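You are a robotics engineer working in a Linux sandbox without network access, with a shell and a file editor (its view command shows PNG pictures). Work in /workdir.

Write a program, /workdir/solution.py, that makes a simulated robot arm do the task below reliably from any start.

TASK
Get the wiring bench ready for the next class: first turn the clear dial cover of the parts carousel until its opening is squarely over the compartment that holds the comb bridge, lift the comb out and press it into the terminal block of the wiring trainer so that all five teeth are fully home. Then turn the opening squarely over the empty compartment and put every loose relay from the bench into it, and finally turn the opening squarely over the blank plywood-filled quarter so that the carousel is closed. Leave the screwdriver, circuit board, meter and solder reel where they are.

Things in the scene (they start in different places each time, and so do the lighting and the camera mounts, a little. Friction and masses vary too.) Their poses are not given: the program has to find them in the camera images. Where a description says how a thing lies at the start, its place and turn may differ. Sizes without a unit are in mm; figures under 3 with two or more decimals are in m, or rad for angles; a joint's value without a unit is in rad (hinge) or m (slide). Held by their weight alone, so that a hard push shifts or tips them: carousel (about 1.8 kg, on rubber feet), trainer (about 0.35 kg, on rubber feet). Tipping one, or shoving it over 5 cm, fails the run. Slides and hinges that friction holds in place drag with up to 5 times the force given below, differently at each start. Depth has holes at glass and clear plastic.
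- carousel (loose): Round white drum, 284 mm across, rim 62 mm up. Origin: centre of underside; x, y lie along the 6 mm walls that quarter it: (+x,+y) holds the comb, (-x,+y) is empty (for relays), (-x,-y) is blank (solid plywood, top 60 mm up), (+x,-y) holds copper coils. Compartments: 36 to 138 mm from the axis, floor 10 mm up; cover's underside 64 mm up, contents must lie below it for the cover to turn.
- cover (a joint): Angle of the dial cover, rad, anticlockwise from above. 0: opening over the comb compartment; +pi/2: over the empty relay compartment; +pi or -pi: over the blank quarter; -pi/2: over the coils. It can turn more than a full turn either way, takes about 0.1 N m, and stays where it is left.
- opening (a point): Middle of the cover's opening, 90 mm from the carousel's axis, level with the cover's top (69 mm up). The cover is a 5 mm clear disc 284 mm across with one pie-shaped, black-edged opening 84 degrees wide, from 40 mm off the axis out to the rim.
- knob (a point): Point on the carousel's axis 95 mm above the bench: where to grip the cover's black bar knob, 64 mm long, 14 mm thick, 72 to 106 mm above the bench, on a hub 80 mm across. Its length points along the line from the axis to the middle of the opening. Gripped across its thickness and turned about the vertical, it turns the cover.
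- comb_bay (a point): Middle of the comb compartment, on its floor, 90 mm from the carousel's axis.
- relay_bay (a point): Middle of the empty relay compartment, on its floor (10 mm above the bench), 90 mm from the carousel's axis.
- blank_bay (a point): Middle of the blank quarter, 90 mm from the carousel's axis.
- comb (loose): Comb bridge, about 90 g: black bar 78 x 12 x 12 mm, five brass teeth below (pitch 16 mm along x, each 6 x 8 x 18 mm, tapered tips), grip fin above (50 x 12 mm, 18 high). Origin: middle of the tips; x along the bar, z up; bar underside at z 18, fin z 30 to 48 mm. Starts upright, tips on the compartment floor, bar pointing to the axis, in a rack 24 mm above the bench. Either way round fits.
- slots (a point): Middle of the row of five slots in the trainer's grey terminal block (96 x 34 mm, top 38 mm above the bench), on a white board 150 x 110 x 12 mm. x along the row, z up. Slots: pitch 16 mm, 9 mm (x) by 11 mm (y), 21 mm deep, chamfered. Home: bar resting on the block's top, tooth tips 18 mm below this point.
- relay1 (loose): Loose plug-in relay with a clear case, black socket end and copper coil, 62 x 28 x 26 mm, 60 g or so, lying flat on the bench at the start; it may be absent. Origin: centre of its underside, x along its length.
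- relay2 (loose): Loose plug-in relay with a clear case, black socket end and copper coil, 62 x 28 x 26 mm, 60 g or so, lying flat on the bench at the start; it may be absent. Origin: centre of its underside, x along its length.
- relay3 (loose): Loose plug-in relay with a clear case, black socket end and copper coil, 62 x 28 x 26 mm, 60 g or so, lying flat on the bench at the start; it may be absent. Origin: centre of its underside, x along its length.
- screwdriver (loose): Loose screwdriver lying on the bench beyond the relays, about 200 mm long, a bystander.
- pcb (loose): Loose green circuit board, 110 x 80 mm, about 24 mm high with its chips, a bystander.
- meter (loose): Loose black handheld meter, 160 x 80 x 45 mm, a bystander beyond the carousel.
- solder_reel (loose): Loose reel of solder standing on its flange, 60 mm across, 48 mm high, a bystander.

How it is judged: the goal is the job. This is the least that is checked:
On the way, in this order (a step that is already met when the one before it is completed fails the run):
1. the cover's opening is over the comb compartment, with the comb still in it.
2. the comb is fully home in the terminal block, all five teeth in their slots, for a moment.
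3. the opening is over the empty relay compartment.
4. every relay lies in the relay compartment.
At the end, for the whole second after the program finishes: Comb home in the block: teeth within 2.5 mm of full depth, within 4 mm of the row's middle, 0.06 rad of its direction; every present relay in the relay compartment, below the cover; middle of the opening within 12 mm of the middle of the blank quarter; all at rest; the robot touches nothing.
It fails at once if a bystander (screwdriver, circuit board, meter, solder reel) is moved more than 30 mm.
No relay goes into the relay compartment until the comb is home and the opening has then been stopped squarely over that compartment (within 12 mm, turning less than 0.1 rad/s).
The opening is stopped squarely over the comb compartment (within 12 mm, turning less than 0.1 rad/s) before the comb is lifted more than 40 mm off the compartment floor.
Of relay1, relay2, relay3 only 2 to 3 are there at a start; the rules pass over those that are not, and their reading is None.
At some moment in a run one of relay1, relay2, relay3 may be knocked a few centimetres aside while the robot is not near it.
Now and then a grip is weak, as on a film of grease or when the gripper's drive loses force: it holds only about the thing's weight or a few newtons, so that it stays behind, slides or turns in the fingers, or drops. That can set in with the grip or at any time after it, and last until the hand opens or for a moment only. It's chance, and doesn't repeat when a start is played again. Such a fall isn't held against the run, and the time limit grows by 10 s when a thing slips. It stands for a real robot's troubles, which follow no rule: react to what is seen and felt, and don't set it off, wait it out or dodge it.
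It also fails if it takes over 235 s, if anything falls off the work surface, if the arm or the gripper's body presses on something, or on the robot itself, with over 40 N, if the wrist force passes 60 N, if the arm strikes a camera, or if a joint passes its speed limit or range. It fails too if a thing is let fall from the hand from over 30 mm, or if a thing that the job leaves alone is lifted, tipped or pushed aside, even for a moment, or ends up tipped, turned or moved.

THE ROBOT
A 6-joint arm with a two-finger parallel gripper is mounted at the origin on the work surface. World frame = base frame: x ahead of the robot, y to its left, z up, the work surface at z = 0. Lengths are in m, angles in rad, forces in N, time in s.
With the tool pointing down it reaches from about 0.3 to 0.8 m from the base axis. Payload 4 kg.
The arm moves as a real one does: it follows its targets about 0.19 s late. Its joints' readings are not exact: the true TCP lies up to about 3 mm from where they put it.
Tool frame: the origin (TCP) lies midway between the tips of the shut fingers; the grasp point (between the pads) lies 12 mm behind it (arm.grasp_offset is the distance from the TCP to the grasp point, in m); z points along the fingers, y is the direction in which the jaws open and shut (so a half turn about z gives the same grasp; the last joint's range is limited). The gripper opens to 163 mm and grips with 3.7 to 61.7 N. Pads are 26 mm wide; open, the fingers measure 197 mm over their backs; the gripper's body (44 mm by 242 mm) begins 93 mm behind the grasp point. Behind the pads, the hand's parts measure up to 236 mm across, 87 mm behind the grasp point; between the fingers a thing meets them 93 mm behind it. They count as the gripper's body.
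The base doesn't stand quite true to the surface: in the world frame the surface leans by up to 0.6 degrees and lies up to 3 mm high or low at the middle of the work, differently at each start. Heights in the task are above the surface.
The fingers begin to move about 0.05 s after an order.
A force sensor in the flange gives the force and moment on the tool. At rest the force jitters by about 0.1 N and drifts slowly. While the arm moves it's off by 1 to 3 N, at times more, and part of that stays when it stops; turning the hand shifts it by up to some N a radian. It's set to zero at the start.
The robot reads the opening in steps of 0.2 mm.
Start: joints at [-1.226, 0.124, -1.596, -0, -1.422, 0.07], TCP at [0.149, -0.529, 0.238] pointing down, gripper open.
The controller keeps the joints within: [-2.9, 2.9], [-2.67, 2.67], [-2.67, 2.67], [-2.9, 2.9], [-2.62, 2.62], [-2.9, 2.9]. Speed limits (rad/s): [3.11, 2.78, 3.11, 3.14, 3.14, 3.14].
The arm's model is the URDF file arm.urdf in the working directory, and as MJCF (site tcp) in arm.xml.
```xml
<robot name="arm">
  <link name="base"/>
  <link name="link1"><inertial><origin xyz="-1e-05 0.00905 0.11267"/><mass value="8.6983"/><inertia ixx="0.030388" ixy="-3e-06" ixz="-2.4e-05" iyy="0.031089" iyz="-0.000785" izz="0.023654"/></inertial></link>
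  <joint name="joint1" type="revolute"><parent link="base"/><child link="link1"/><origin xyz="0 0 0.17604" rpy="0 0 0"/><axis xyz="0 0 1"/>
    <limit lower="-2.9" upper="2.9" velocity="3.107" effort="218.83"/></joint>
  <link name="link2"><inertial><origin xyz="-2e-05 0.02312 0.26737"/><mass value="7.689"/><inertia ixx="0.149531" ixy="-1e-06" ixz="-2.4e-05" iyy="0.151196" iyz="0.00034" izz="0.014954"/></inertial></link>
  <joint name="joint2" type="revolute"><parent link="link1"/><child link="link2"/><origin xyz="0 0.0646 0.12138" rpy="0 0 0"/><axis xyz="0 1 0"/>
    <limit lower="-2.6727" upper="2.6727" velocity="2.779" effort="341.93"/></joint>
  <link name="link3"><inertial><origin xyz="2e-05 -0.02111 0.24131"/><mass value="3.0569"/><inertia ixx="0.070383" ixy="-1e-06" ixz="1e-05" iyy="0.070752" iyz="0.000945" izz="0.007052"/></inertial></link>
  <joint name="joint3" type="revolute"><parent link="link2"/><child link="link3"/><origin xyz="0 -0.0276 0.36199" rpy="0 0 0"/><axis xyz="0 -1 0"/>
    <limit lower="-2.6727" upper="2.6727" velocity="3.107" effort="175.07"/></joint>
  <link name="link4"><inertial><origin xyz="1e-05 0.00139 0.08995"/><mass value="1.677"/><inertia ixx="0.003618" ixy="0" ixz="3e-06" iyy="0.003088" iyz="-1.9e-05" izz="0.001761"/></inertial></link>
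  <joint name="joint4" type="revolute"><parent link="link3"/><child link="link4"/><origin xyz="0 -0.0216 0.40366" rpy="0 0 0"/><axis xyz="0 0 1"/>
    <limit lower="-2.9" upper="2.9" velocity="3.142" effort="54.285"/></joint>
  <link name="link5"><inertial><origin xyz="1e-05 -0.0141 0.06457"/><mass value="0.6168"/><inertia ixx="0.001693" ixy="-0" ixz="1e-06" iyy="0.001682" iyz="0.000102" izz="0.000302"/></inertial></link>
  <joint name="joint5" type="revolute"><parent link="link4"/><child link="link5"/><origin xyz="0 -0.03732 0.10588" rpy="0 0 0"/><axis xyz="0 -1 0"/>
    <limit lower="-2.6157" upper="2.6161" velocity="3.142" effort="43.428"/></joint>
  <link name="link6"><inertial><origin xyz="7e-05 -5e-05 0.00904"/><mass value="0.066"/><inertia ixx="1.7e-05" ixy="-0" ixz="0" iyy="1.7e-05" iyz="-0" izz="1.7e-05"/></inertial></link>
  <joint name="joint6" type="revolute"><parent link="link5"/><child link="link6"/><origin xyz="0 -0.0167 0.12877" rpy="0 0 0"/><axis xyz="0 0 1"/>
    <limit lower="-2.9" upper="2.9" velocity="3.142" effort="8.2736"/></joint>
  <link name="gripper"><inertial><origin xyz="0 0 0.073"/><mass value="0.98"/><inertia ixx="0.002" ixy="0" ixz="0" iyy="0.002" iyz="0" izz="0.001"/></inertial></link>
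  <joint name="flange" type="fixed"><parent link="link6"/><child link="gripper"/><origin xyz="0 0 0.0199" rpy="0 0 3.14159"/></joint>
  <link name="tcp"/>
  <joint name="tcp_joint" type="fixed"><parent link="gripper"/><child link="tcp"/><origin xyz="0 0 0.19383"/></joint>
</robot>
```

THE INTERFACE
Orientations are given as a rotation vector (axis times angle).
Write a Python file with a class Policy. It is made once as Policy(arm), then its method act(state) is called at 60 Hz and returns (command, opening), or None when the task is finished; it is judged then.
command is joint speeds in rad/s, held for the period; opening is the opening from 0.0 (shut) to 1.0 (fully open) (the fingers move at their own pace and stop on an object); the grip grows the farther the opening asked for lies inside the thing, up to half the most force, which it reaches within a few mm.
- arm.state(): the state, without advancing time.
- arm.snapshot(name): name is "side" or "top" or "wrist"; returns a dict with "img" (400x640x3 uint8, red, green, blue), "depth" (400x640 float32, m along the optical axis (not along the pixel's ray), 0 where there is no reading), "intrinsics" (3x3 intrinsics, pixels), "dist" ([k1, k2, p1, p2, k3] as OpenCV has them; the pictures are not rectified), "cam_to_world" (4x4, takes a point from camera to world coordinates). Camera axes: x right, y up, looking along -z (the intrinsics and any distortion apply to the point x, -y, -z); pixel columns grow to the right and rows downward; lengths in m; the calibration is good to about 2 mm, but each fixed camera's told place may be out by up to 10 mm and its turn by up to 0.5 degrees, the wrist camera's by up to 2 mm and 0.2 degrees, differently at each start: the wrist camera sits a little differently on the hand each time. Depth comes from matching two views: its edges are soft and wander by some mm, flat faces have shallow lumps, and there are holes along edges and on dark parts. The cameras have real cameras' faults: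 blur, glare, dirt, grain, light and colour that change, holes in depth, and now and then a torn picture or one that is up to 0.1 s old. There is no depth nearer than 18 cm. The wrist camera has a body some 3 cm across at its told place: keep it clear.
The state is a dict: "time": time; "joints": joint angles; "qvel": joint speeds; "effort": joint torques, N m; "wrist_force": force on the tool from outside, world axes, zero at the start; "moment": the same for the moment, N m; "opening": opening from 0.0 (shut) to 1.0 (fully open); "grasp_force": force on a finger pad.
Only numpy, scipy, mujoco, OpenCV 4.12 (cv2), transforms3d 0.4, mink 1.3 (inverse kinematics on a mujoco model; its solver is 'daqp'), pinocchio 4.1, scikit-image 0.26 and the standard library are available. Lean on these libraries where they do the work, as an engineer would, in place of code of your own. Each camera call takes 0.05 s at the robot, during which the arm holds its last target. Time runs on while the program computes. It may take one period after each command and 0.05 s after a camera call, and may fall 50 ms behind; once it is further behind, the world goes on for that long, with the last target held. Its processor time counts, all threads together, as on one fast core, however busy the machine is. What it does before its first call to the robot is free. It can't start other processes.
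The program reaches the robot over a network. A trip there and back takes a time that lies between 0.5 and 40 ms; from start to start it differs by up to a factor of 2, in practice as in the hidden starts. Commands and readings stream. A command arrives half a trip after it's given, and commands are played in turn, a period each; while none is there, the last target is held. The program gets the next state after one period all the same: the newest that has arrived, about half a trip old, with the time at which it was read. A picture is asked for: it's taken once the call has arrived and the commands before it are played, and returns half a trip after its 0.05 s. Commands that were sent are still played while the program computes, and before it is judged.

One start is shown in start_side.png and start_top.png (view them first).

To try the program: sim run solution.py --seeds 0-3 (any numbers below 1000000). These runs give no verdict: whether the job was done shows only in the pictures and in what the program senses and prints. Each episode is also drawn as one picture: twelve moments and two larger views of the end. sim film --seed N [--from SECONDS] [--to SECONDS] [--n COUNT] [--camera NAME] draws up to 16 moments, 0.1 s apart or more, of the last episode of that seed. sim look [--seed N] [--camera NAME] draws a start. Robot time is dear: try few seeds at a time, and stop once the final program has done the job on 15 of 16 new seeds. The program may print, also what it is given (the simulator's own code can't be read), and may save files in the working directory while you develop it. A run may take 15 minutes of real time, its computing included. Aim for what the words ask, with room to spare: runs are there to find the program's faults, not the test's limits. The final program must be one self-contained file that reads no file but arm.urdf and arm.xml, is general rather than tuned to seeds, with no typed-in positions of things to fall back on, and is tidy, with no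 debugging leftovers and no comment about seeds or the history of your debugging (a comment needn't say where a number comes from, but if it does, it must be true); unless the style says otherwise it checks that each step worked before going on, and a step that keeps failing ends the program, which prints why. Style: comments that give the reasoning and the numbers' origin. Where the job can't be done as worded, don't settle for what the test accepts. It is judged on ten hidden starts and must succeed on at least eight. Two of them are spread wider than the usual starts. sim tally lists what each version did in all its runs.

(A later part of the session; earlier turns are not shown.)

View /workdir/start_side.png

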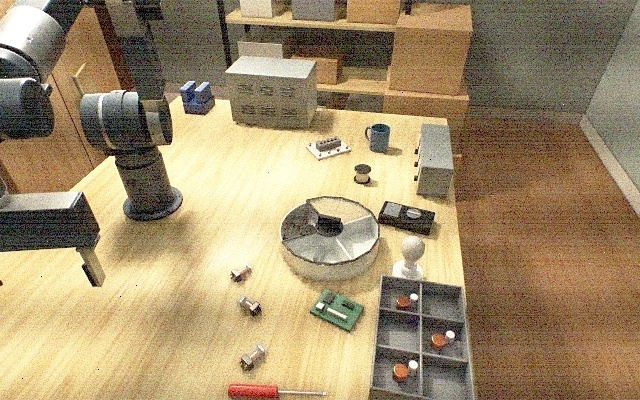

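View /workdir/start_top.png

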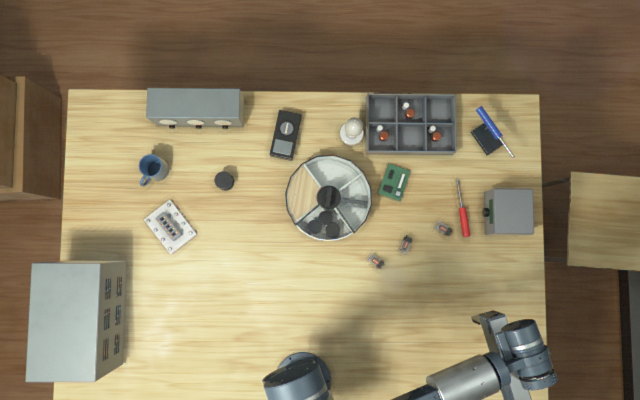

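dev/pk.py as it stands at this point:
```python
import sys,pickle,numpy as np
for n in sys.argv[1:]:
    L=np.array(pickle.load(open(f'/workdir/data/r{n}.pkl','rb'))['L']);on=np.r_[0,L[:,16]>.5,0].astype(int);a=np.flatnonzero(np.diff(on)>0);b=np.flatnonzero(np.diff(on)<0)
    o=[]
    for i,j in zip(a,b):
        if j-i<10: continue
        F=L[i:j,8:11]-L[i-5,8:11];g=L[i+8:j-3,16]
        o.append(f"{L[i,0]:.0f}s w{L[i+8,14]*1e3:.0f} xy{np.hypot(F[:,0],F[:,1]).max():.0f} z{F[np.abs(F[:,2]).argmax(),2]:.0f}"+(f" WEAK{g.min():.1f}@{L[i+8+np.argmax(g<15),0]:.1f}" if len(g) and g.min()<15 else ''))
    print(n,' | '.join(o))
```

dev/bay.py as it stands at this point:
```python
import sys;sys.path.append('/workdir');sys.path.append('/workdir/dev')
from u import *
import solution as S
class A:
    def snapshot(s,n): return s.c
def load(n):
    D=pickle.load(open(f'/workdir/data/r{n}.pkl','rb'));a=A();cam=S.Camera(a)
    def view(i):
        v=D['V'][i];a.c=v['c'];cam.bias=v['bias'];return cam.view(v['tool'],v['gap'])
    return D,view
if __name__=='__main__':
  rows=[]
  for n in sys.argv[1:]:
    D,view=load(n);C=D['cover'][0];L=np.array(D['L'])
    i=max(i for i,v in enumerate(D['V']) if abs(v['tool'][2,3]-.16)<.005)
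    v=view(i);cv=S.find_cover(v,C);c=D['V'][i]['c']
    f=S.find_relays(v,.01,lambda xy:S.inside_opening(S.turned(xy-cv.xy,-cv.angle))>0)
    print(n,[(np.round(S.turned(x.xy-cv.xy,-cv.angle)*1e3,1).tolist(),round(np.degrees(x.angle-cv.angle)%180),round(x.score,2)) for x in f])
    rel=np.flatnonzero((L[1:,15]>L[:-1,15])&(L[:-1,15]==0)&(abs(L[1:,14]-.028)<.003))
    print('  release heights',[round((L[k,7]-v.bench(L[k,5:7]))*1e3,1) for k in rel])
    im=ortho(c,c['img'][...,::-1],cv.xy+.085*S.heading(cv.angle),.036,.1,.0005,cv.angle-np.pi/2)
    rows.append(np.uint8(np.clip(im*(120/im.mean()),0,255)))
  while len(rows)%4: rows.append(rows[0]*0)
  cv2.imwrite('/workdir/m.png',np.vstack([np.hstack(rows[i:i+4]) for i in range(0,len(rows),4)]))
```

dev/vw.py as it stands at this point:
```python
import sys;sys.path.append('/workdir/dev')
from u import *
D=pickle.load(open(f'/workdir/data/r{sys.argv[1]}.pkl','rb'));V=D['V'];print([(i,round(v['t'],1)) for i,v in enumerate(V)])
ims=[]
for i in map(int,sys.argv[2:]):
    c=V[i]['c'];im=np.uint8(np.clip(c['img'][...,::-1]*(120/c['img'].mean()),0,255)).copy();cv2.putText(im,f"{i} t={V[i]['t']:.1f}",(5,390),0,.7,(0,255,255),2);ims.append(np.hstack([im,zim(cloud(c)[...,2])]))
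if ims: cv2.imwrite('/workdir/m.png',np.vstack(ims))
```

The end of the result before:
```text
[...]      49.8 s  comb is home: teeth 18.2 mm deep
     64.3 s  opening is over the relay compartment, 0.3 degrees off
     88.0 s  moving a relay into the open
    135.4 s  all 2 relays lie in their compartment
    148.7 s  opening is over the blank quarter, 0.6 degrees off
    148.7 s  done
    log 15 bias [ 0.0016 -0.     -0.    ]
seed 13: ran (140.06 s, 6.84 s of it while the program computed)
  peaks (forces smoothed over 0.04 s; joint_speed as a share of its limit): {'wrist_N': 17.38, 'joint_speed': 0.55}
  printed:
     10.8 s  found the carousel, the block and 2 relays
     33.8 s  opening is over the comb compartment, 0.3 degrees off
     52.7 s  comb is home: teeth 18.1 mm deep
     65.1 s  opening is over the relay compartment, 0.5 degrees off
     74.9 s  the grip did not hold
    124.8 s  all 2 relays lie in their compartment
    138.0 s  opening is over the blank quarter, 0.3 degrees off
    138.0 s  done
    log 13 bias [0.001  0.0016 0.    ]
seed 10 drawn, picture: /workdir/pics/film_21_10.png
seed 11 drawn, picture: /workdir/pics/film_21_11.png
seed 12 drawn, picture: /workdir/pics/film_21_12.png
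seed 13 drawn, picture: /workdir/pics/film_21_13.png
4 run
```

```bash
cd /workdir; wc -l solution.py; python dev/pk.py 13 14 15 16; python - <<'E'
import sys;sys.path.append('dev')
from bay import *
from scipy import ndimage as ndi
D,view=load(15);sc=D['scenery']
t=sc[sc[:,2]>.08];c=((t[:,:2]+2)/.015).astype(int);g=np.zeros(c.max(0)+1,bool);g[tuple(c.T)]=1;l=ndi.label(g,np.ones((3,3)))[0][tuple(c.T)]
for k in np.unique(l): print((l==k).sum(),t[l==k].min(0),t[l==k].max(0))
E
python dev/vw.py 15 15 17 18
```

View /workdir/m.png

```bash
cd /workdir; cat dev/d_task.py
```

```text
1186 solution.py
13 27s w14 xy23 z10 | 42s w12 xy5 z18 | 60s w14 xy21 z5 | 74s w28 xy3 z12 WEAK4.4@75.0 | 83s w28 xy3 z20 | 103s w28 xy4 z16 | 132s w14 xy8 z8
14 26s w14 xy12 z12 | 39s w12 xy4 z19 | 59s w14 xy20 z10 | 73s w28 xy5 z12 | 93s w28 xy2 z0 WEAK3.1@93.0 | 100s w28 xy3 z15 | 119s w28 xy5 z15 | 129s w31 xy2 z-3 WEAK0.8@129.0 | 138s w14 xy11 z4
15 27s w14 xy20 z3 | 39s w12 xy6 z24 | 59s w14 xy22 z9 | 73s w28 xy3 z21 | 92s w28 xy5 z28 | 114s w28 xy4 z24 | 143s w14 xy17 z10
16 27s w14 xy23 z9 | 38s w12 xy2 z2 | 45s w12 xy5 z27 | 64s w14 xy25 z11 | 78s w28 xy4 z12 | 97s w28 xy1 z1 WEAK3.4@97.0 | 104s w28 xy3 z14 | 123s w28 xy3 z14 | 143s w14 xy23 z9
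2355 [0.0442 0.5871 0.0801] [0.3965 0.6641 0.2301]
264 [ 0.4957 -0.0448  0.0801] [0.5668 0.0047 0.1105]
100 [0.6662 0.4596 0.0801] [0.7417 0.516  0.0904]
394 [ 0.7978 -0.2015  0.0801] [ 0.8648 -0.132   0.144 ]
518 [0.8472 0.2054 0.0801] [0.8933 0.4434 0.1247]
[(0, 1.9), (1, 3.6), (2, 5.4), (3, 7.1), (4, 9.0), (5, 10.8), (6, 15.8), (7, 19.4), (8, 22.1), (9, 33.1), (10, 34.8), (11, 49.8), (12, 53.2), (13, 64.3), (14, 66.3), (15, 68.9), (16, 85.2), (17, 88.0), (18, 106.9), (19, 109.7), (20, 126.2), (21, 129.7), (22, 131.9), (23, 133.7), (24, 135.4), (25, 138.5), (26, 148.7)]
```

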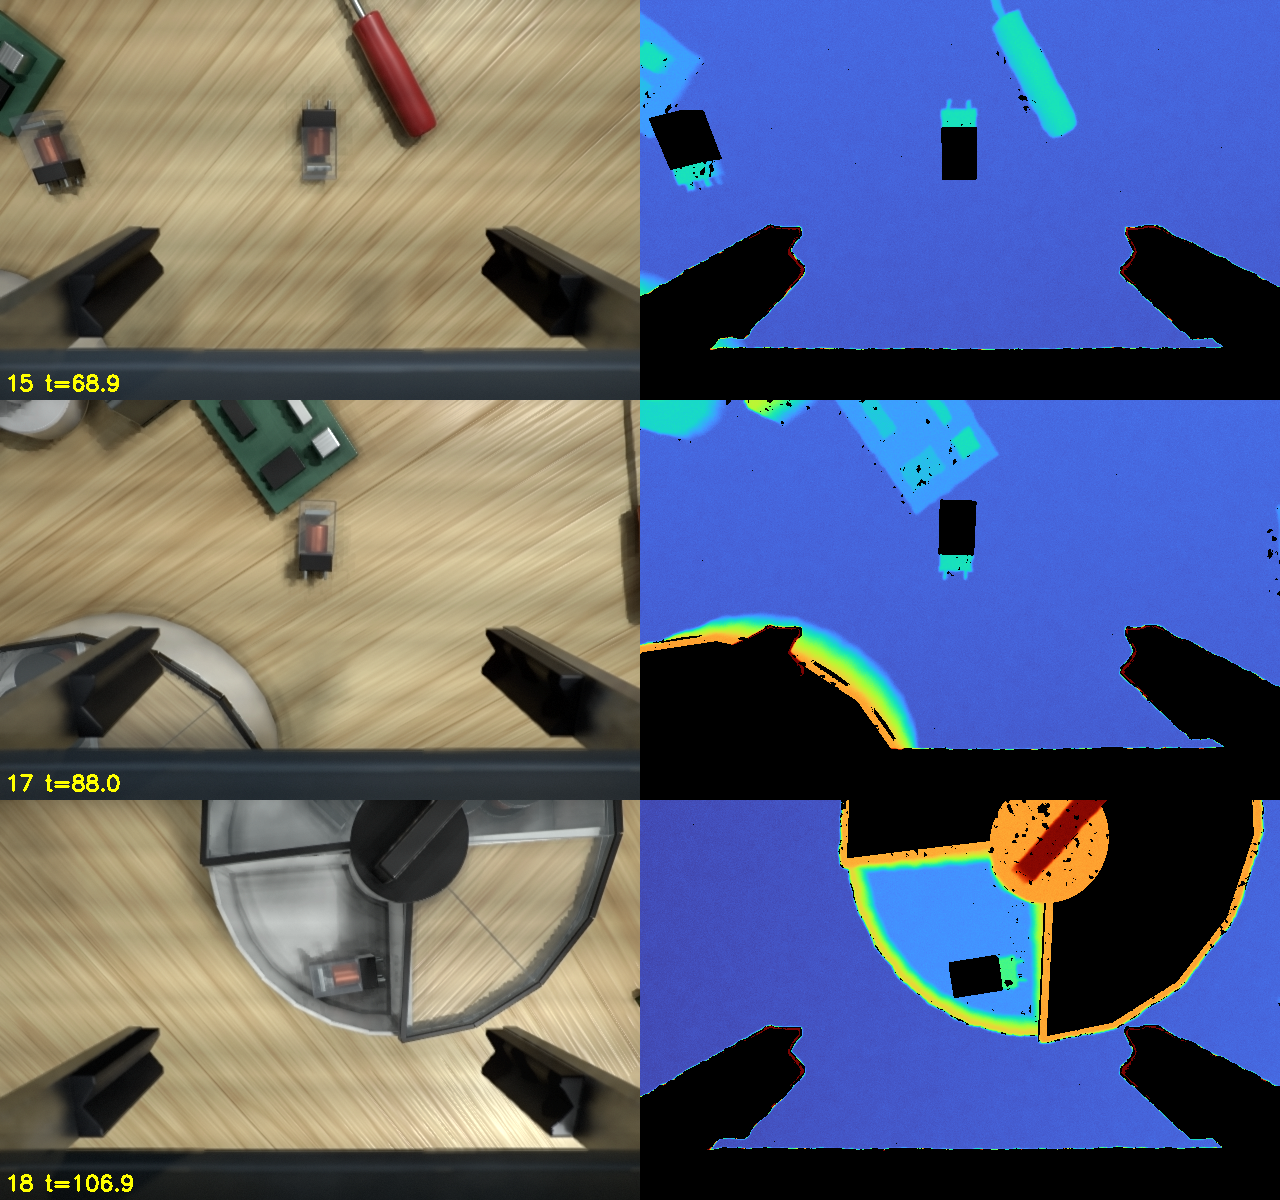

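```text
# --------------------------------------------------------------------------------------- the job

class Policy:
    TRAVEL = 0.15          # fingertip height at which a held comb or relay clears the 106 mm knob
    COMB_GRIP = 0.025      # fingertips above the tooth tips: clear of the rack, and 7 mm above the block at home
    RELAY_GRIP = 0.009     # fingertips above a relay's underside: the hand's body then clears the knob by 11 mm
    SQUARE = np.radians(1.0)   # 1.6 mm at the opening's middle; the task allows 12 mm, the packing needs better
    LEAN = np.radians(-60)     # tool's tilt for gripping a comb that lies on its side
    LEAN_GRIP = 0.015          # and the fingertips' distance from the tooth tips: the pads then cover the bar's ends
    LEAN_GAP = 0.098           # 10 mm to spare at each end of the bar
    # (radius, bearing) of the views that cover the arm's reach; the far ones show what stands at its edge.
    NEAR_STATIONS = [(0.56, -0.8), (0.56, -0.27), (0.56, 0.27), (0.56, 0.8)]
    FAR_STATIONS = [(0.73, -0.2), (0.73, 0.2)]
    BAY_LEVELS = (FLOOR, FLOOR + RELAY_HEIGHT / 2, FLOOR + RELAY_HEIGHT)   # flat, leaning on another, on top of one

    def __init__(self, arm):
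        self.packer = Packer()
        self.hand, self.camera = Hand(arm), Camera(arm)
        self.view = self.scenery = None
        self.cover = self.drum_angle = self.carousel_z = self.block = self.block_z = None
        self.loose, self.stowed = [], []
        self.relay_count = 2   # at least two; raised once a third has been seen from close by
        self.steps = self.job()

    def act(self, state):
        hand = self.hand
        hand.state = state
        try:
            target = next(self.steps)
        except StopIteration:
            return None
        speeds = (target - hand.target) / DT
        speeds /= max(1, np.abs(speeds).max() / hand.SPEED_LIMIT)
        hand.target = hand.target + speeds * DT
        return speeds, hand.asked_gap / STROKE

    def say(self, text):
        print(f"{self.hand.state['time']:5.1f} s  {text}")

    def job(self):
        try:
            yield from self.survey()
            yield from self.measure_block()
            yield from self.turn_cover(COMB_BAY, "comb compartment")
            yield from self.fit_comb()
            yield from self.turn_cover(RELAY_BAY, "relay compartment")
            yield from self.stow_relays()
            yield from self.turn_cover(BLANK_BAY, "blank quarter")
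            self.say("done")
        except Failure as why:
            self.say(f"stopped: {why}")
        yield from self.hand.wait(0.3)

    # Looking

    def look(self, xy, z, yaw):
        """Goes to the pose, or above it if something tall is in the way, opens the hand wide and takes a View."""
        hand = self.hand
        while min(hand_clearance(hand.tall, np.r_[xy, z], yaw, 0, STROKE)) < 0.015:
            z += 0.01
        over = max(min(z, self.TRAVEL), hand.safe_height(xy))
        yield from hand.rise(over)
        hand.asked_gap = STROKE
        yield from hand.travel(xy, z, yaw, over)
        yield from hand.settle()
        if hand.gap() < STROKE - 0.002:
            yield from hand.fingers(STROKE)
        self.view = self.camera.view(hand.tool(), hand.gap())
        return self.view

    def look_at(self, xy, z, angle):
        """Looks with the camera, which sits 66 mm off the tool's axis, as nearly above xy as the arm's reach allows."""
        yaw = self.hand.yaw_for(xy, angle)
        radius, bearing = polar(xy - 0.05 * heading(yaw))
        stand = np.clip(radius, 0.30, 0.78) * heading(bearing)
        wrist = wrist_angle(stand, yaw)
        return (yield from self.look(stand, z, yaw + wrist - np.clip(wrist, -WRIST_RANGE, WRIST_RANGE)))

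    def sweep(self, stations=NEAR_STATIONS):
        """Overlapping views of the bench from high up, starting at the nearer end."""
        views = []
        yield from self.hand.rise(0.23)
        for radius, bearing in stations if self.hand.place[1] < 0 else stations[::-1]:
            views.append((yield from self.look(radius * heading(bearing), 0.33, bearing)))
        return views

    def survey(self):
        views = yield from self.sweep(sorted(self.NEAR_STATIONS + self.FAR_STATIONS, key=lambda station: station[1]))
        self.cover = best_fit(filter(None, map(find_cover, views)), 0)
        self.block = best_fit(filter(None, map(find_block, views)), 0)
        if self.cover is None or self.block is None:
            raise Failure(f"cannot find the {'carousel' if self.cover is None else 'terminal block'}")
        points = np.vstack([view.things() for view in views])
        self.scenery = points[np.unique(np.round(points / 0.005), axis=0, return_index=True)[1]]
        self.hand.tall = self.scenery[self.scenery[:, 2] > 0.08]
        self.loose = self.relays_in(views)
        self.say(f"found the carousel, the block and {len(self.loose)} relays")

    def from_axis(self, xy):
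        return np.linalg.norm(xy - self.cover.xy, axis=-1)

    def in_opening(self, xy):
        return turned(xy - self.cover.xy, -self.cover.angle)

    def relays_in(self, views, bases=(0.0,)):
        """Relays on the bench, in the open compartment or on the cover, according to the heights `bases`."""
        def on_bench(xy):
            return (self.from_axis(xy) > DRUM_RADIUS + 0.004) & (np.abs(np.linalg.norm(xy, axis=-1) - 0.55) < 0.28)

        def in_bay(xy):
            return inside_opening(self.in_opening(xy)) > 0

        def on_cover(xy):
            return (self.from_axis(xy) > HUB_RADIUS) & (self.from_axis(xy) < DRUM_RADIUS + 0.02)

        regions = {0.0: on_bench, COVER: on_cover}
        return distinct([fit for view in views for base in bases
                         for fit in find_relays(view, base, regions.get(base, in_bay))])

    def measure_block(self):
        """Measures the block from opposite sides: the camera's mounting error cancels, and is learnt."""
        xy = self.block.xy
        yaws = self.block.angle + np.arange(-8, 9) * np.pi / 2
        first = yaws[np.abs(wrist_angle(xy, yaws) + np.pi / 2).argmin()]
        fits = []
        for yaw in (first, first - np.pi):
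            view = yield from self.look(xy - 0.02 * heading(yaw), 0.11, yaw)
            fits.append(find_block(view, xy))
            if fits[-1] is None:
                raise Failure("the terminal block is not where the survey saw it")
        a, b = fits
        self.camera.bias += orientation(first).T @ np.r_[(a.xy - b.xy) / 2, 0]
        self.block = Fit((a.xy + b.xy) / 2, a.angle + wrap(b.angle - a.angle, np.pi) / 2, a.score)
        self.block_z = view.bench(xy) + BLOCK

    def look_at_carousel(self):
        for turn in (0, np.pi / 2, np.pi / 4):
            yaw = self.hand.yaw_for(self.cover.xy, self.hand.yaw + turn)
            view = yield from self.look(self.cover.xy, 0.23, yaw)
            cover = find_cover(view, self.cover.xy) or find_cover(view)
            if cover:
                self.cover, self.drum_angle = cover, find_drum_angle(view, cover)
                self.carousel_z = view.bench(cover.xy)
                return
        raise Failure("cannot make out the carousel's cover")

    def follow_cover(self, view):
        """Notes a push to the carousel or its cover, if this view shows enough of them."""
        self.cover = best_fit(filter(None, [find_cover(view, self.cover.xy)]), 0.65) or self.cover

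    # The cover

    def turn_cover(self, bay, name):
        hand = self.hand
        for attempt in range(6):
            yield from self.look_at_carousel()
            turn = wrap(self.drum_angle + bay - self.cover.angle)
            if abs(turn) < self.SQUARE * (1 if bay == RELAY_BAY and attempt < 3 else 2):
                self.say(f"opening is over the {name}, {np.degrees(abs(turn)):.1f} degrees off")
                return
            xy, bench = self.cover.xy, self.carousel_z
            yaw, turn = self.plan_turn(turn)
            hand.asked_gap = KNOB_THICKNESS + 0.024
            yield from hand.travel(xy, bench + KNOB + 0.008, yaw, self.TRAVEL)
            yield from hand.settle()
            # The fingertips stop 8 mm above the hub, which puts the pads on the knob's upper 26 mm.
            if (yield from hand.lower(bench + HUB + 0.008, 7)) is None:
                yield from hand.fingers(0)
                if abs(hand.gap() - KNOB_THICKNESS) < 0.004 and not (yield from hand.twist(turn)):
                    self.say("the cover jammed or the knob slipped")
                yield from hand.fingers(hand.gap() + 0.024)
        raise Failure(f"cannot bring the opening over the {name}")

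    def plan_turn(self, turn):
        """The grip, and the way round, that get furthest within the wrist's range. The rest takes another grip."""
        plans = []
        for yaw in wrap(self.cover.angle) + np.pi * np.arange(-2, 3):
            wrist = wrist_angle(self.cover.xy, yaw)
            if abs(wrist) < WRIST_RANGE:
                for way in (turn, turn - np.copysign(2 * np.pi, turn)):
                    part = np.clip(way, wrist - WRIST_RANGE, wrist + WRIST_RANGE)
                    plans.append((abs(way) + 4 * (part != way) + 0.3 * abs(yaw - self.hand.yaw), yaw, part))
        return min(plans)[1:]

    # Gripping

    def pick(self, xy, z, yaw, gap, depth):
        """Grips from above with the fingertips at z, feeling the last `depth` of the way, and lifts.

        Returns whether the thing came up. If not, the hand is open and clear of it.
        """
        hand = self.hand
        hand.asked_gap = gap
        yield from hand.travel(xy, z + depth, yaw, hand.place[2])
        yield from hand.settle()
        met = yield from hand.lower(z, 6)
        if met is not None and met > z + 0.005:
            self.say("the fingers met something on the way down")
            yield from hand.rise(z + depth)
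            return False
        return (yield from self.close_and_lift(gap))

    def close_and_lift(self, gap, over=TRAVEL):
        """Lifts gently at first. If the grip is felt to weaken, sets the thing back before it can fall."""
        hand = self.hand
        yield from hand.fingers(0)
        xy, z = hand.place[:2], hand.place[2]
        if (hand.holding() and (yield from hand.move(xy, z + 0.02, speed=0.05, unless=hand.weak))
                and (yield from hand.move(xy, max(over, z + 0.05), speed=0.16, unless=hand.weak))):
            return True
        self.say("the grip did not hold")
        if hand.holding():
            yield from hand.move(xy, min(hand.place[2], z + 0.03), speed=0.08)
            yield from hand.lower(z, 4, speed=0.014)
        yield from self.release(gap)
        return False

    def release(self, gap):
        yield from self.hand.fingers(max(gap, self.hand.gap() + 0.003))
        yield from self.hand.rise(self.hand.place[2] + 0.035, speed=0.08)

    def obstacles(self, own):
        """World points on everything in the last view but the thing with the plan `own`. Clear parts are filled in."""
        cover = self.cover.xy + turned(sector(HUB_RADIUS, DRUM_RADIUS, HALF_OPENING)[::11], self.cover.angle)
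        plans = [(relay_plan(fit), fit.base + RELAY_HEIGHT) for fit in self.loose + self.stowed] + [(cover, COVER - 0.003)]
        points = np.vstack([self.view.things()] + [np.c_[plan, self.view.bench(plan) + top] for plan, top in plans])
        return points[cKDTree(own).query(points[:, :2], distance_upper_bound=0.004)[0] == np.inf]

    def free_spot(self):
        """An empty place on the bench, with room for the hand to lean in from either side."""
        relays = np.array([[*fit.xy, RELAY_HEIGHT] for fit in self.loose]).reshape(-1, 3)
        points = np.vstack([self.scenery[::4], relays])
        tree = cKDTree(points[:, :2])

        def room(spot):
            place, bearing = np.r_[spot, 0.012], polar(spot)[1]
            return min(tree.query(spot)[0] - 0.05, *(
                hand_clearance(points, place, bearing + side, self.LEAN, self.LEAN_GAP)[1] for side in (np.pi / 2, -np.pi / 2)))

        return max((radius * heading(bearing) for radius in (0.34, 0.38, 0.42) for bearing in span(0.9, 0.1)), key=room)

    def set_down(self, xy, yaw, gap):
        """Carries what is held to the bench at xy and lets go once it touches. A comb hangs 48 mm at most."""
        hand = self.hand
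        yield from hand.travel(xy, 0.05, hand.yaw_for(xy, yaw), self.TRAVEL, speed=0.25)
        yield from hand.settle()
        yield from hand.lower(-0.005, 4, speed=0.010)
        yield from self.release(gap)

    def move_clear(self, plan, angle, z):
        """Takes a badly placed thing any way it can be had and lays it in the open, pointing at the base.

        Returns where to look for it next.
        """
        hand, points = self.hand, self.obstacles(plan)
        grip = roomiest_grip(plan, angle, z, points)
        if grip is None:
            raise Failure("there is no room for the fingers round a fallen or crowded part")
        xy, yaw, gap = grip
        tallest = points[np.linalg.norm(points[:, :2] - xy, axis=1) < gap / 2 + 0.03, 2].max(initial=z + 0.02)
        if not (yield from self.pick(xy, z, hand.yaw_for(xy, yaw), gap, tallest + 0.005 - z)):
            return plan.mean(axis=0)
        spot = self.free_spot()
        yield from self.set_down(spot, polar(spot)[1] + yaw - angle, gap + 0.01)
        return hand.last_held

    # The comb

    def fit_comb(self):
        """Looks where the comb should be, and does what that state calls for, until it is seen to be home."""
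        angle = self.drum_angle + COMB_BAY
        expected = rack = self.cover.xy + BAY_MIDDLE * heading(angle)
        for _ in range(9):
            view = yield from self.look_at(expected, 0.14, angle)
            if np.linalg.norm(expected - self.block.xy) < 0.08:
                self.block = find_block(view, self.block.xy) or self.block
                depth = self.comb_depth(view)
                if depth > TEETH - 0.0015:   # the task allows 2.5 mm
                    self.say(f"comb is home: teeth {1000 * depth:.1f} mm deep")
                    return
                if depth > 0.005:
                    yield from self.press_comb(depth)
                    continue
            comb = np.linalg.norm(expected - rack) < 0.03 and find_upright_comb(view, rack, angle, FLOOR)
            expected = yield from (self.insert_comb(comb) if comb else self.recover_comb())
            angle = self.hand.yaw
        raise Failure("the comb will not go home")

    def comb_depth(self, view):
        """How deep the teeth are in the slots, against the block's top in the same picture; 0 if they are not in."""
        xy, angle = self.block.xy, self.block.angle
        comb = best_fit(filter(None, (find_upright_comb(view, xy, angle, BLOCK - depth)
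                                      for depth in (TEETH, TEETH / 2))), 0)
        if comb is None or np.linalg.norm(comb.xy - xy) > 0.004 or abs(wrap(comb.angle - angle, np.pi)) > 0.08:
            return 0.0
        margins = np.vstack([box(0.08, 0.003, 0, y) for y in (-0.013, 0.013)])
        return np.median(view.heights(xy + turned(margins, angle), BLOCK)) - comb.base

    def insert_comb(self, comb):
        """Takes the standing comb to the block, pushes it in with up to 12 N, and lets go. Returns where it should be.

        If the teeth stop on the block's top, the places 3 mm around are tried.
        """
        hand, gap = self.hand, COMB_THICKNESS + 0.016
        z = self.view.bench(comb.xy) + comb.base + self.COMB_GRIP
        if not (yield from self.pick(comb.xy, z, hand.yaw_for(comb.xy, comb.angle), gap, 0.030)):
            return comb.xy
        xy, touch = self.block.xy, self.block_z + self.COMB_GRIP
        # By feel from 25 mm up, as the comb may have slid nearly that far down the pads.
        yield from hand.travel(xy, touch + 0.025, hand.yaw_for(xy, self.block.angle), self.TRAVEL, speed=0.25)
        for retry, shift in enumerate([(0, 0), (0, 0.003), (0, -0.003), (0.003, 0), (-0.003, 0), (0, 0)]):
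            if retry:
                yield from hand.rise(hand.place[2] + 0.004, speed=0.03)
                yield from hand.move(xy + turned(np.array(shift), self.block.angle), hand.place[2], speed=0.02)
            yield from hand.settle()
            if not hand.holding():
                self.say("the comb was dropped")
                break
            met = yield from hand.lower(touch - TEETH - 0.004, 12, speed=0.013)
            if met is None or touch - met > 0.005:
                break
            self.say("the teeth stopped short")
        yield from self.release(gap)
        return hand.last_held

    def press_comb(self, depth):
        """Presses on the fin with the shut fingertips."""
        hand, xy = self.hand, self.block.xy
        self.say("pressing the comb down")
        top = self.block_z + FIN - depth
        yield from hand.fingers(0)
        yield from hand.travel(xy, top + 0.008, hand.yaw_for(xy, self.block.angle), top + 0.03)
        yield from hand.settle()
        yield from hand.lower(self.block_z + FIN - TEETH - 0.004, 22, speed=0.007)

    def new_points(self, view):
        """Points that stand above the bench as surveyed, or above the carousel as described."""
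        points = view.things()
        xy = points[:, :2]
        nearby = cKDTree(self.scenery[:, :2]).query(xy, k=10, distance_upper_bound=0.007)[1]
        ceiling = np.maximum(np.r_[self.scenery[:, 2], -1][nearby].max(axis=1) - view.bench(xy), 0)
        local, radius = turned(xy - self.cover.xy, -self.drum_angle - COMB_BAY), self.from_axis(xy)
        ceiling[radius < DRUM_RADIUS + 0.008] = HUB
        bay = np.minimum(inside_opening(local), inside_opening(self.in_opening(xy))) > 0.008
        ceiling[bay] = np.where(np.abs(local[bay, 1]) < 0.016, 0.024, FLOOR)   # the rack stands 24 mm high
        ceiling[radius < HUB_RADIUS] = KNOB
        return points[points[:, 2] - view.bench(xy) > ceiling + 0.005]

    def recover_comb(self):
        """Deals with a comb that is neither in its rack nor in the slots. Returns where to look for it next."""
        view = self.view
        self.follow_cover(view)
        heap = comb_sized_heap(self.new_points(view))
        if heap is None:
            for view in (yield from self.sweep()):
                heap = heap or comb_sized_heap(self.new_points(view))
            if heap is None:
                raise Failure("the comb is lost")
            return heap.xy
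        bench = view.bench(heap.xy)
        if np.linalg.norm(heap.xy - view.pose[:2, 3]) > 0.06:
            return heap.xy   # seen too much from the side
        points = self.obstacles(heap.plan)

        comb = heap.width < 0.022 and find_upright_comb(view, heap.xy, heap.angle, heap.top - bench - FIN)
        if comb and min(hand_clearance(points, np.r_[comb.xy, bench + comb.base + self.COMB_GRIP],
                                       comb.angle, 0, COMB_THICKNESS + 0.016)) > 0.002:
            self.say("the comb has landed upright")
            return (yield from self.insert_comb(comb))
        comb = heap.top - bench < COMB_THICKNESS + 0.004 and find_lying_comb(view, heap.xy)
        grip = comb and self.leaning_grip(comb, np.vstack([points, self.scenery]))
        if grip:
            self.say("standing the fallen comb up")
            yield from self.stand_comb_up(*grip)
            return self.hand.last_held if self.hand.tilt > 0 else comb.xy
        self.say("moving the fallen comb into the open")
        z = max(heap.bulk - 0.008, bench + 0.003)
        return (yield from self.move_clear(heap.plan, heap.angle, z))

    def leaning_grip(self, comb, points):
        """The tool's place and yaw for gripping the bar's ends from the fin's side, if there is room and reach."""
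        to_teeth = comb.angle - np.pi / 2
        xy = comb.xy + ((TEETH + BAR) / 2 - self.LEAN_GRIP) * heading(to_teeth)
        place = np.r_[xy, self.view.bench(xy) + PAD_WIDTH / 2 * np.sin(-self.LEAN) + 0.002]
        yaw = self.hand.yaw_for(xy, to_teeth, 2 * np.pi)
        if all(min(hand_clearance(points, place, yaw, tilt, self.LEAN_GAP)) > 0.004 and self.hand.reaches(place, yaw, tilt)
               for tilt in (self.LEAN, self.LEAN + np.pi / 2)):
            return place, yaw
        return None

    def stand_comb_up(self, place, yaw):
        """Grips the lying comb with the hand leaning, turns it a quarter turn, and sets it on its flat tooth tips."""
        hand, xy = self.hand, place[:2]
        hand.asked_gap = self.LEAN_GAP
        yield from hand.travel(xy, place[2] + 0.02, yaw, self.TRAVEL, tilt=self.LEAN)
        yield from hand.settle()
        # The pads must reach well down the 12 mm bar, so their corners find the bench by touch.
        if (yield from hand.lower(place[2] - 0.01, 4, speed=0.010)) is not None:
            yield from hand.move(xy, hand.place[2] + 0.0015, speed=0.01)
        if (yield from self.close_and_lift(self.LEAN_GAP, over=0.0)):
            yield from hand.move(xy, hand.place[2], tilt=self.LEAN + np.pi / 2)
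            yield from hand.move(xy, place[2] + 0.015, speed=0.1)
            yield from hand.settle()
            yield from hand.lower(place[2] - 0.004, 3, speed=0.008)
            yield from self.release(self.LEAN_GAP)

    # The relays

    def stow_relays(self):
        changed, swept = True, False
        for _ in range(12):
            if changed:
                yield from self.look_in_bay()
            # Two relays may be all there are, but one more look over the bench makes sure.
            if not self.loose and len(self.stowed) < 3 and not (swept and len(self.stowed) >= self.relay_count):
                self.loose, swept = self.relays_in((yield from self.sweep()), (0.0, COVER)), True
            if not self.loose or len(self.stowed) >= 3:
                if len(self.stowed) < self.relay_count:
                    raise Failure("a relay is lost")
                self.say(f"all {len(self.stowed)} relays lie in their compartment")
                return
            changed = yield from self.stow_one()
        raise Failure("the relays keep failing to go in")

    def look_in_bay(self):
        """Sorts the relays in the compartment into those flat on its floor and those to be placed again."""
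        view = yield from self.look_at(self.cover.xy + BAY_MIDDLE * heading(self.cover.angle), 0.16, self.hand.yaw)
        self.follow_cover(view)
        fits = self.relays_in([view], self.BAY_LEVELS)
        self.stowed = [fit for fit in fits if fit.base == FLOOR]
        self.loose = [fit for fit in fits if fit.base > FLOOR] + [
            fit for fit in self.loose if fit.base not in self.BAY_LEVELS]

    def grip_pose(self, slot):
        """Where the tool stands, and in what direction, to set a relay down in the slot."""
        angle = self.cover.angle + slot[2]
        return self.cover.xy + turned(slot[:2], self.cover.angle) + slot[3] * heading(angle), angle

    def choose_slot(self):
        """The best slot at which the hand's wide body also clears the tall things round the carousel."""
        distance = self.from_axis(self.hand.tall[:, :2])
        tall = self.hand.tall[(distance > DRUM_RADIUS) & (distance < 0.3)]
        stowed = [(self.in_opening(fit.xy), fit.angle - self.cover.angle) for fit in self.stowed]
        for slot in self.packer.ranked(stowed):
            xy, angle = self.grip_pose(slot)
            place = np.r_[xy, self.view.bench(xy) + FLOOR + self.RELAY_GRIP]
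            if hand_clearance(tall, place, angle, 0, RELAY_WIDTH)[1] > 0.008:
                return slot
        raise Failure("no room is left in the relay compartment")

    def stow_one(self):
        """One try at the next relay. Returns whether anything in the compartment can have changed."""
        hand = self.hand
        # Look again from close by, as the relay may have been knocked aside since it was last seen.
        guess = self.loose.pop(0)
        view = yield from self.look_at(guess.xy, 0.14 + guess.base, guess.angle)
        if guess.base in self.BAY_LEVELS:
            seen = [fit for fit in self.relays_in([view], self.BAY_LEVELS) if fit.base > FLOOR]
        else:
            seen = self.relays_in([view], (0.0, COVER))
        if not seen:
            return True
        self.relay_count = min(max(self.relay_count, len(self.stowed) + len(seen)), 3)
        relay = min(seen, key=lambda fit: np.linalg.norm(fit.xy - guess.xy))
        others = [fit for fit in seen if fit is not relay]
        self.loose = others + [old for old in self.loose
                               if all(np.linalg.norm(old.xy - fit.xy) > 0.05 for fit in seen)]

        # The grip is off the relay's middle, towards the end that the slot and the tool's way round call for.
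        slot = self.choose_slot()
        target, angle = self.grip_pose(slot)
        target_yaw, yaw = hand.yaw_for(target, angle), hand.yaw_for(relay.xy, relay.angle)
        xy = relay.xy + slot[3] * np.cos(target_yaw - angle) * heading(yaw)
        z = view.bench(xy) + relay.base + self.RELAY_GRIP
        points = self.obstacles(relay_plan(relay))
        gaps = [gap for gap in RELAY_WIDTH + np.array([0.014, 0.007])
                if min(hand_clearance(points, np.r_[xy, z], yaw, 0, gap)) > 0.002]
        if not gaps or relay.base in self.BAY_LEVELS:
            self.say("moving a relay into the open")
            expected = yield from self.move_clear(relay_plan(relay), relay.angle, z)
        elif not (yield from self.pick(xy, z, yaw, gaps[0], 0.024)):
            self.loose.insert(0, relay)
            return False
        elif (yield from self.place_relay(target, target_yaw)):
            return True
        else:
            expected = hand.last_held
        self.loose.insert(0, Fit(expected, hand.yaw, 0))
        return True

    def place_relay(self, xy, yaw):
        """Sets the held relay down in the compartment. Returns False if it was dropped or had to be taken out again."""
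        hand = self.hand
        down = self.carousel_z + FLOOR + self.RELAY_GRIP
        yield from hand.travel(xy, down + COVER - FLOOR + 0.008, yaw, self.TRAVEL, speed=0.25)
        yield from hand.settle()
        if not hand.holding():
            self.say("a relay was dropped")
            return False
        met = yield from hand.lower(down + 0.004, 5)
        if met is None:
            met = yield from hand.lower(down - 0.004, 3, speed=0.01)
        # Fingers resting on a stowed relay leave this one 17 mm up, which is low enough to let go.
        # Anything higher is the relay itself on top of another, or on the rim.
        if met is None or met - down < 0.021:
            yield from self.release(RELAY_WIDTH + 0.003)
            return True
        self.say("the way into the compartment is blocked")
        yield from self.set_down(self.free_spot(), hand.yaw, RELAY_WIDTH + 0.014)
        return False
```

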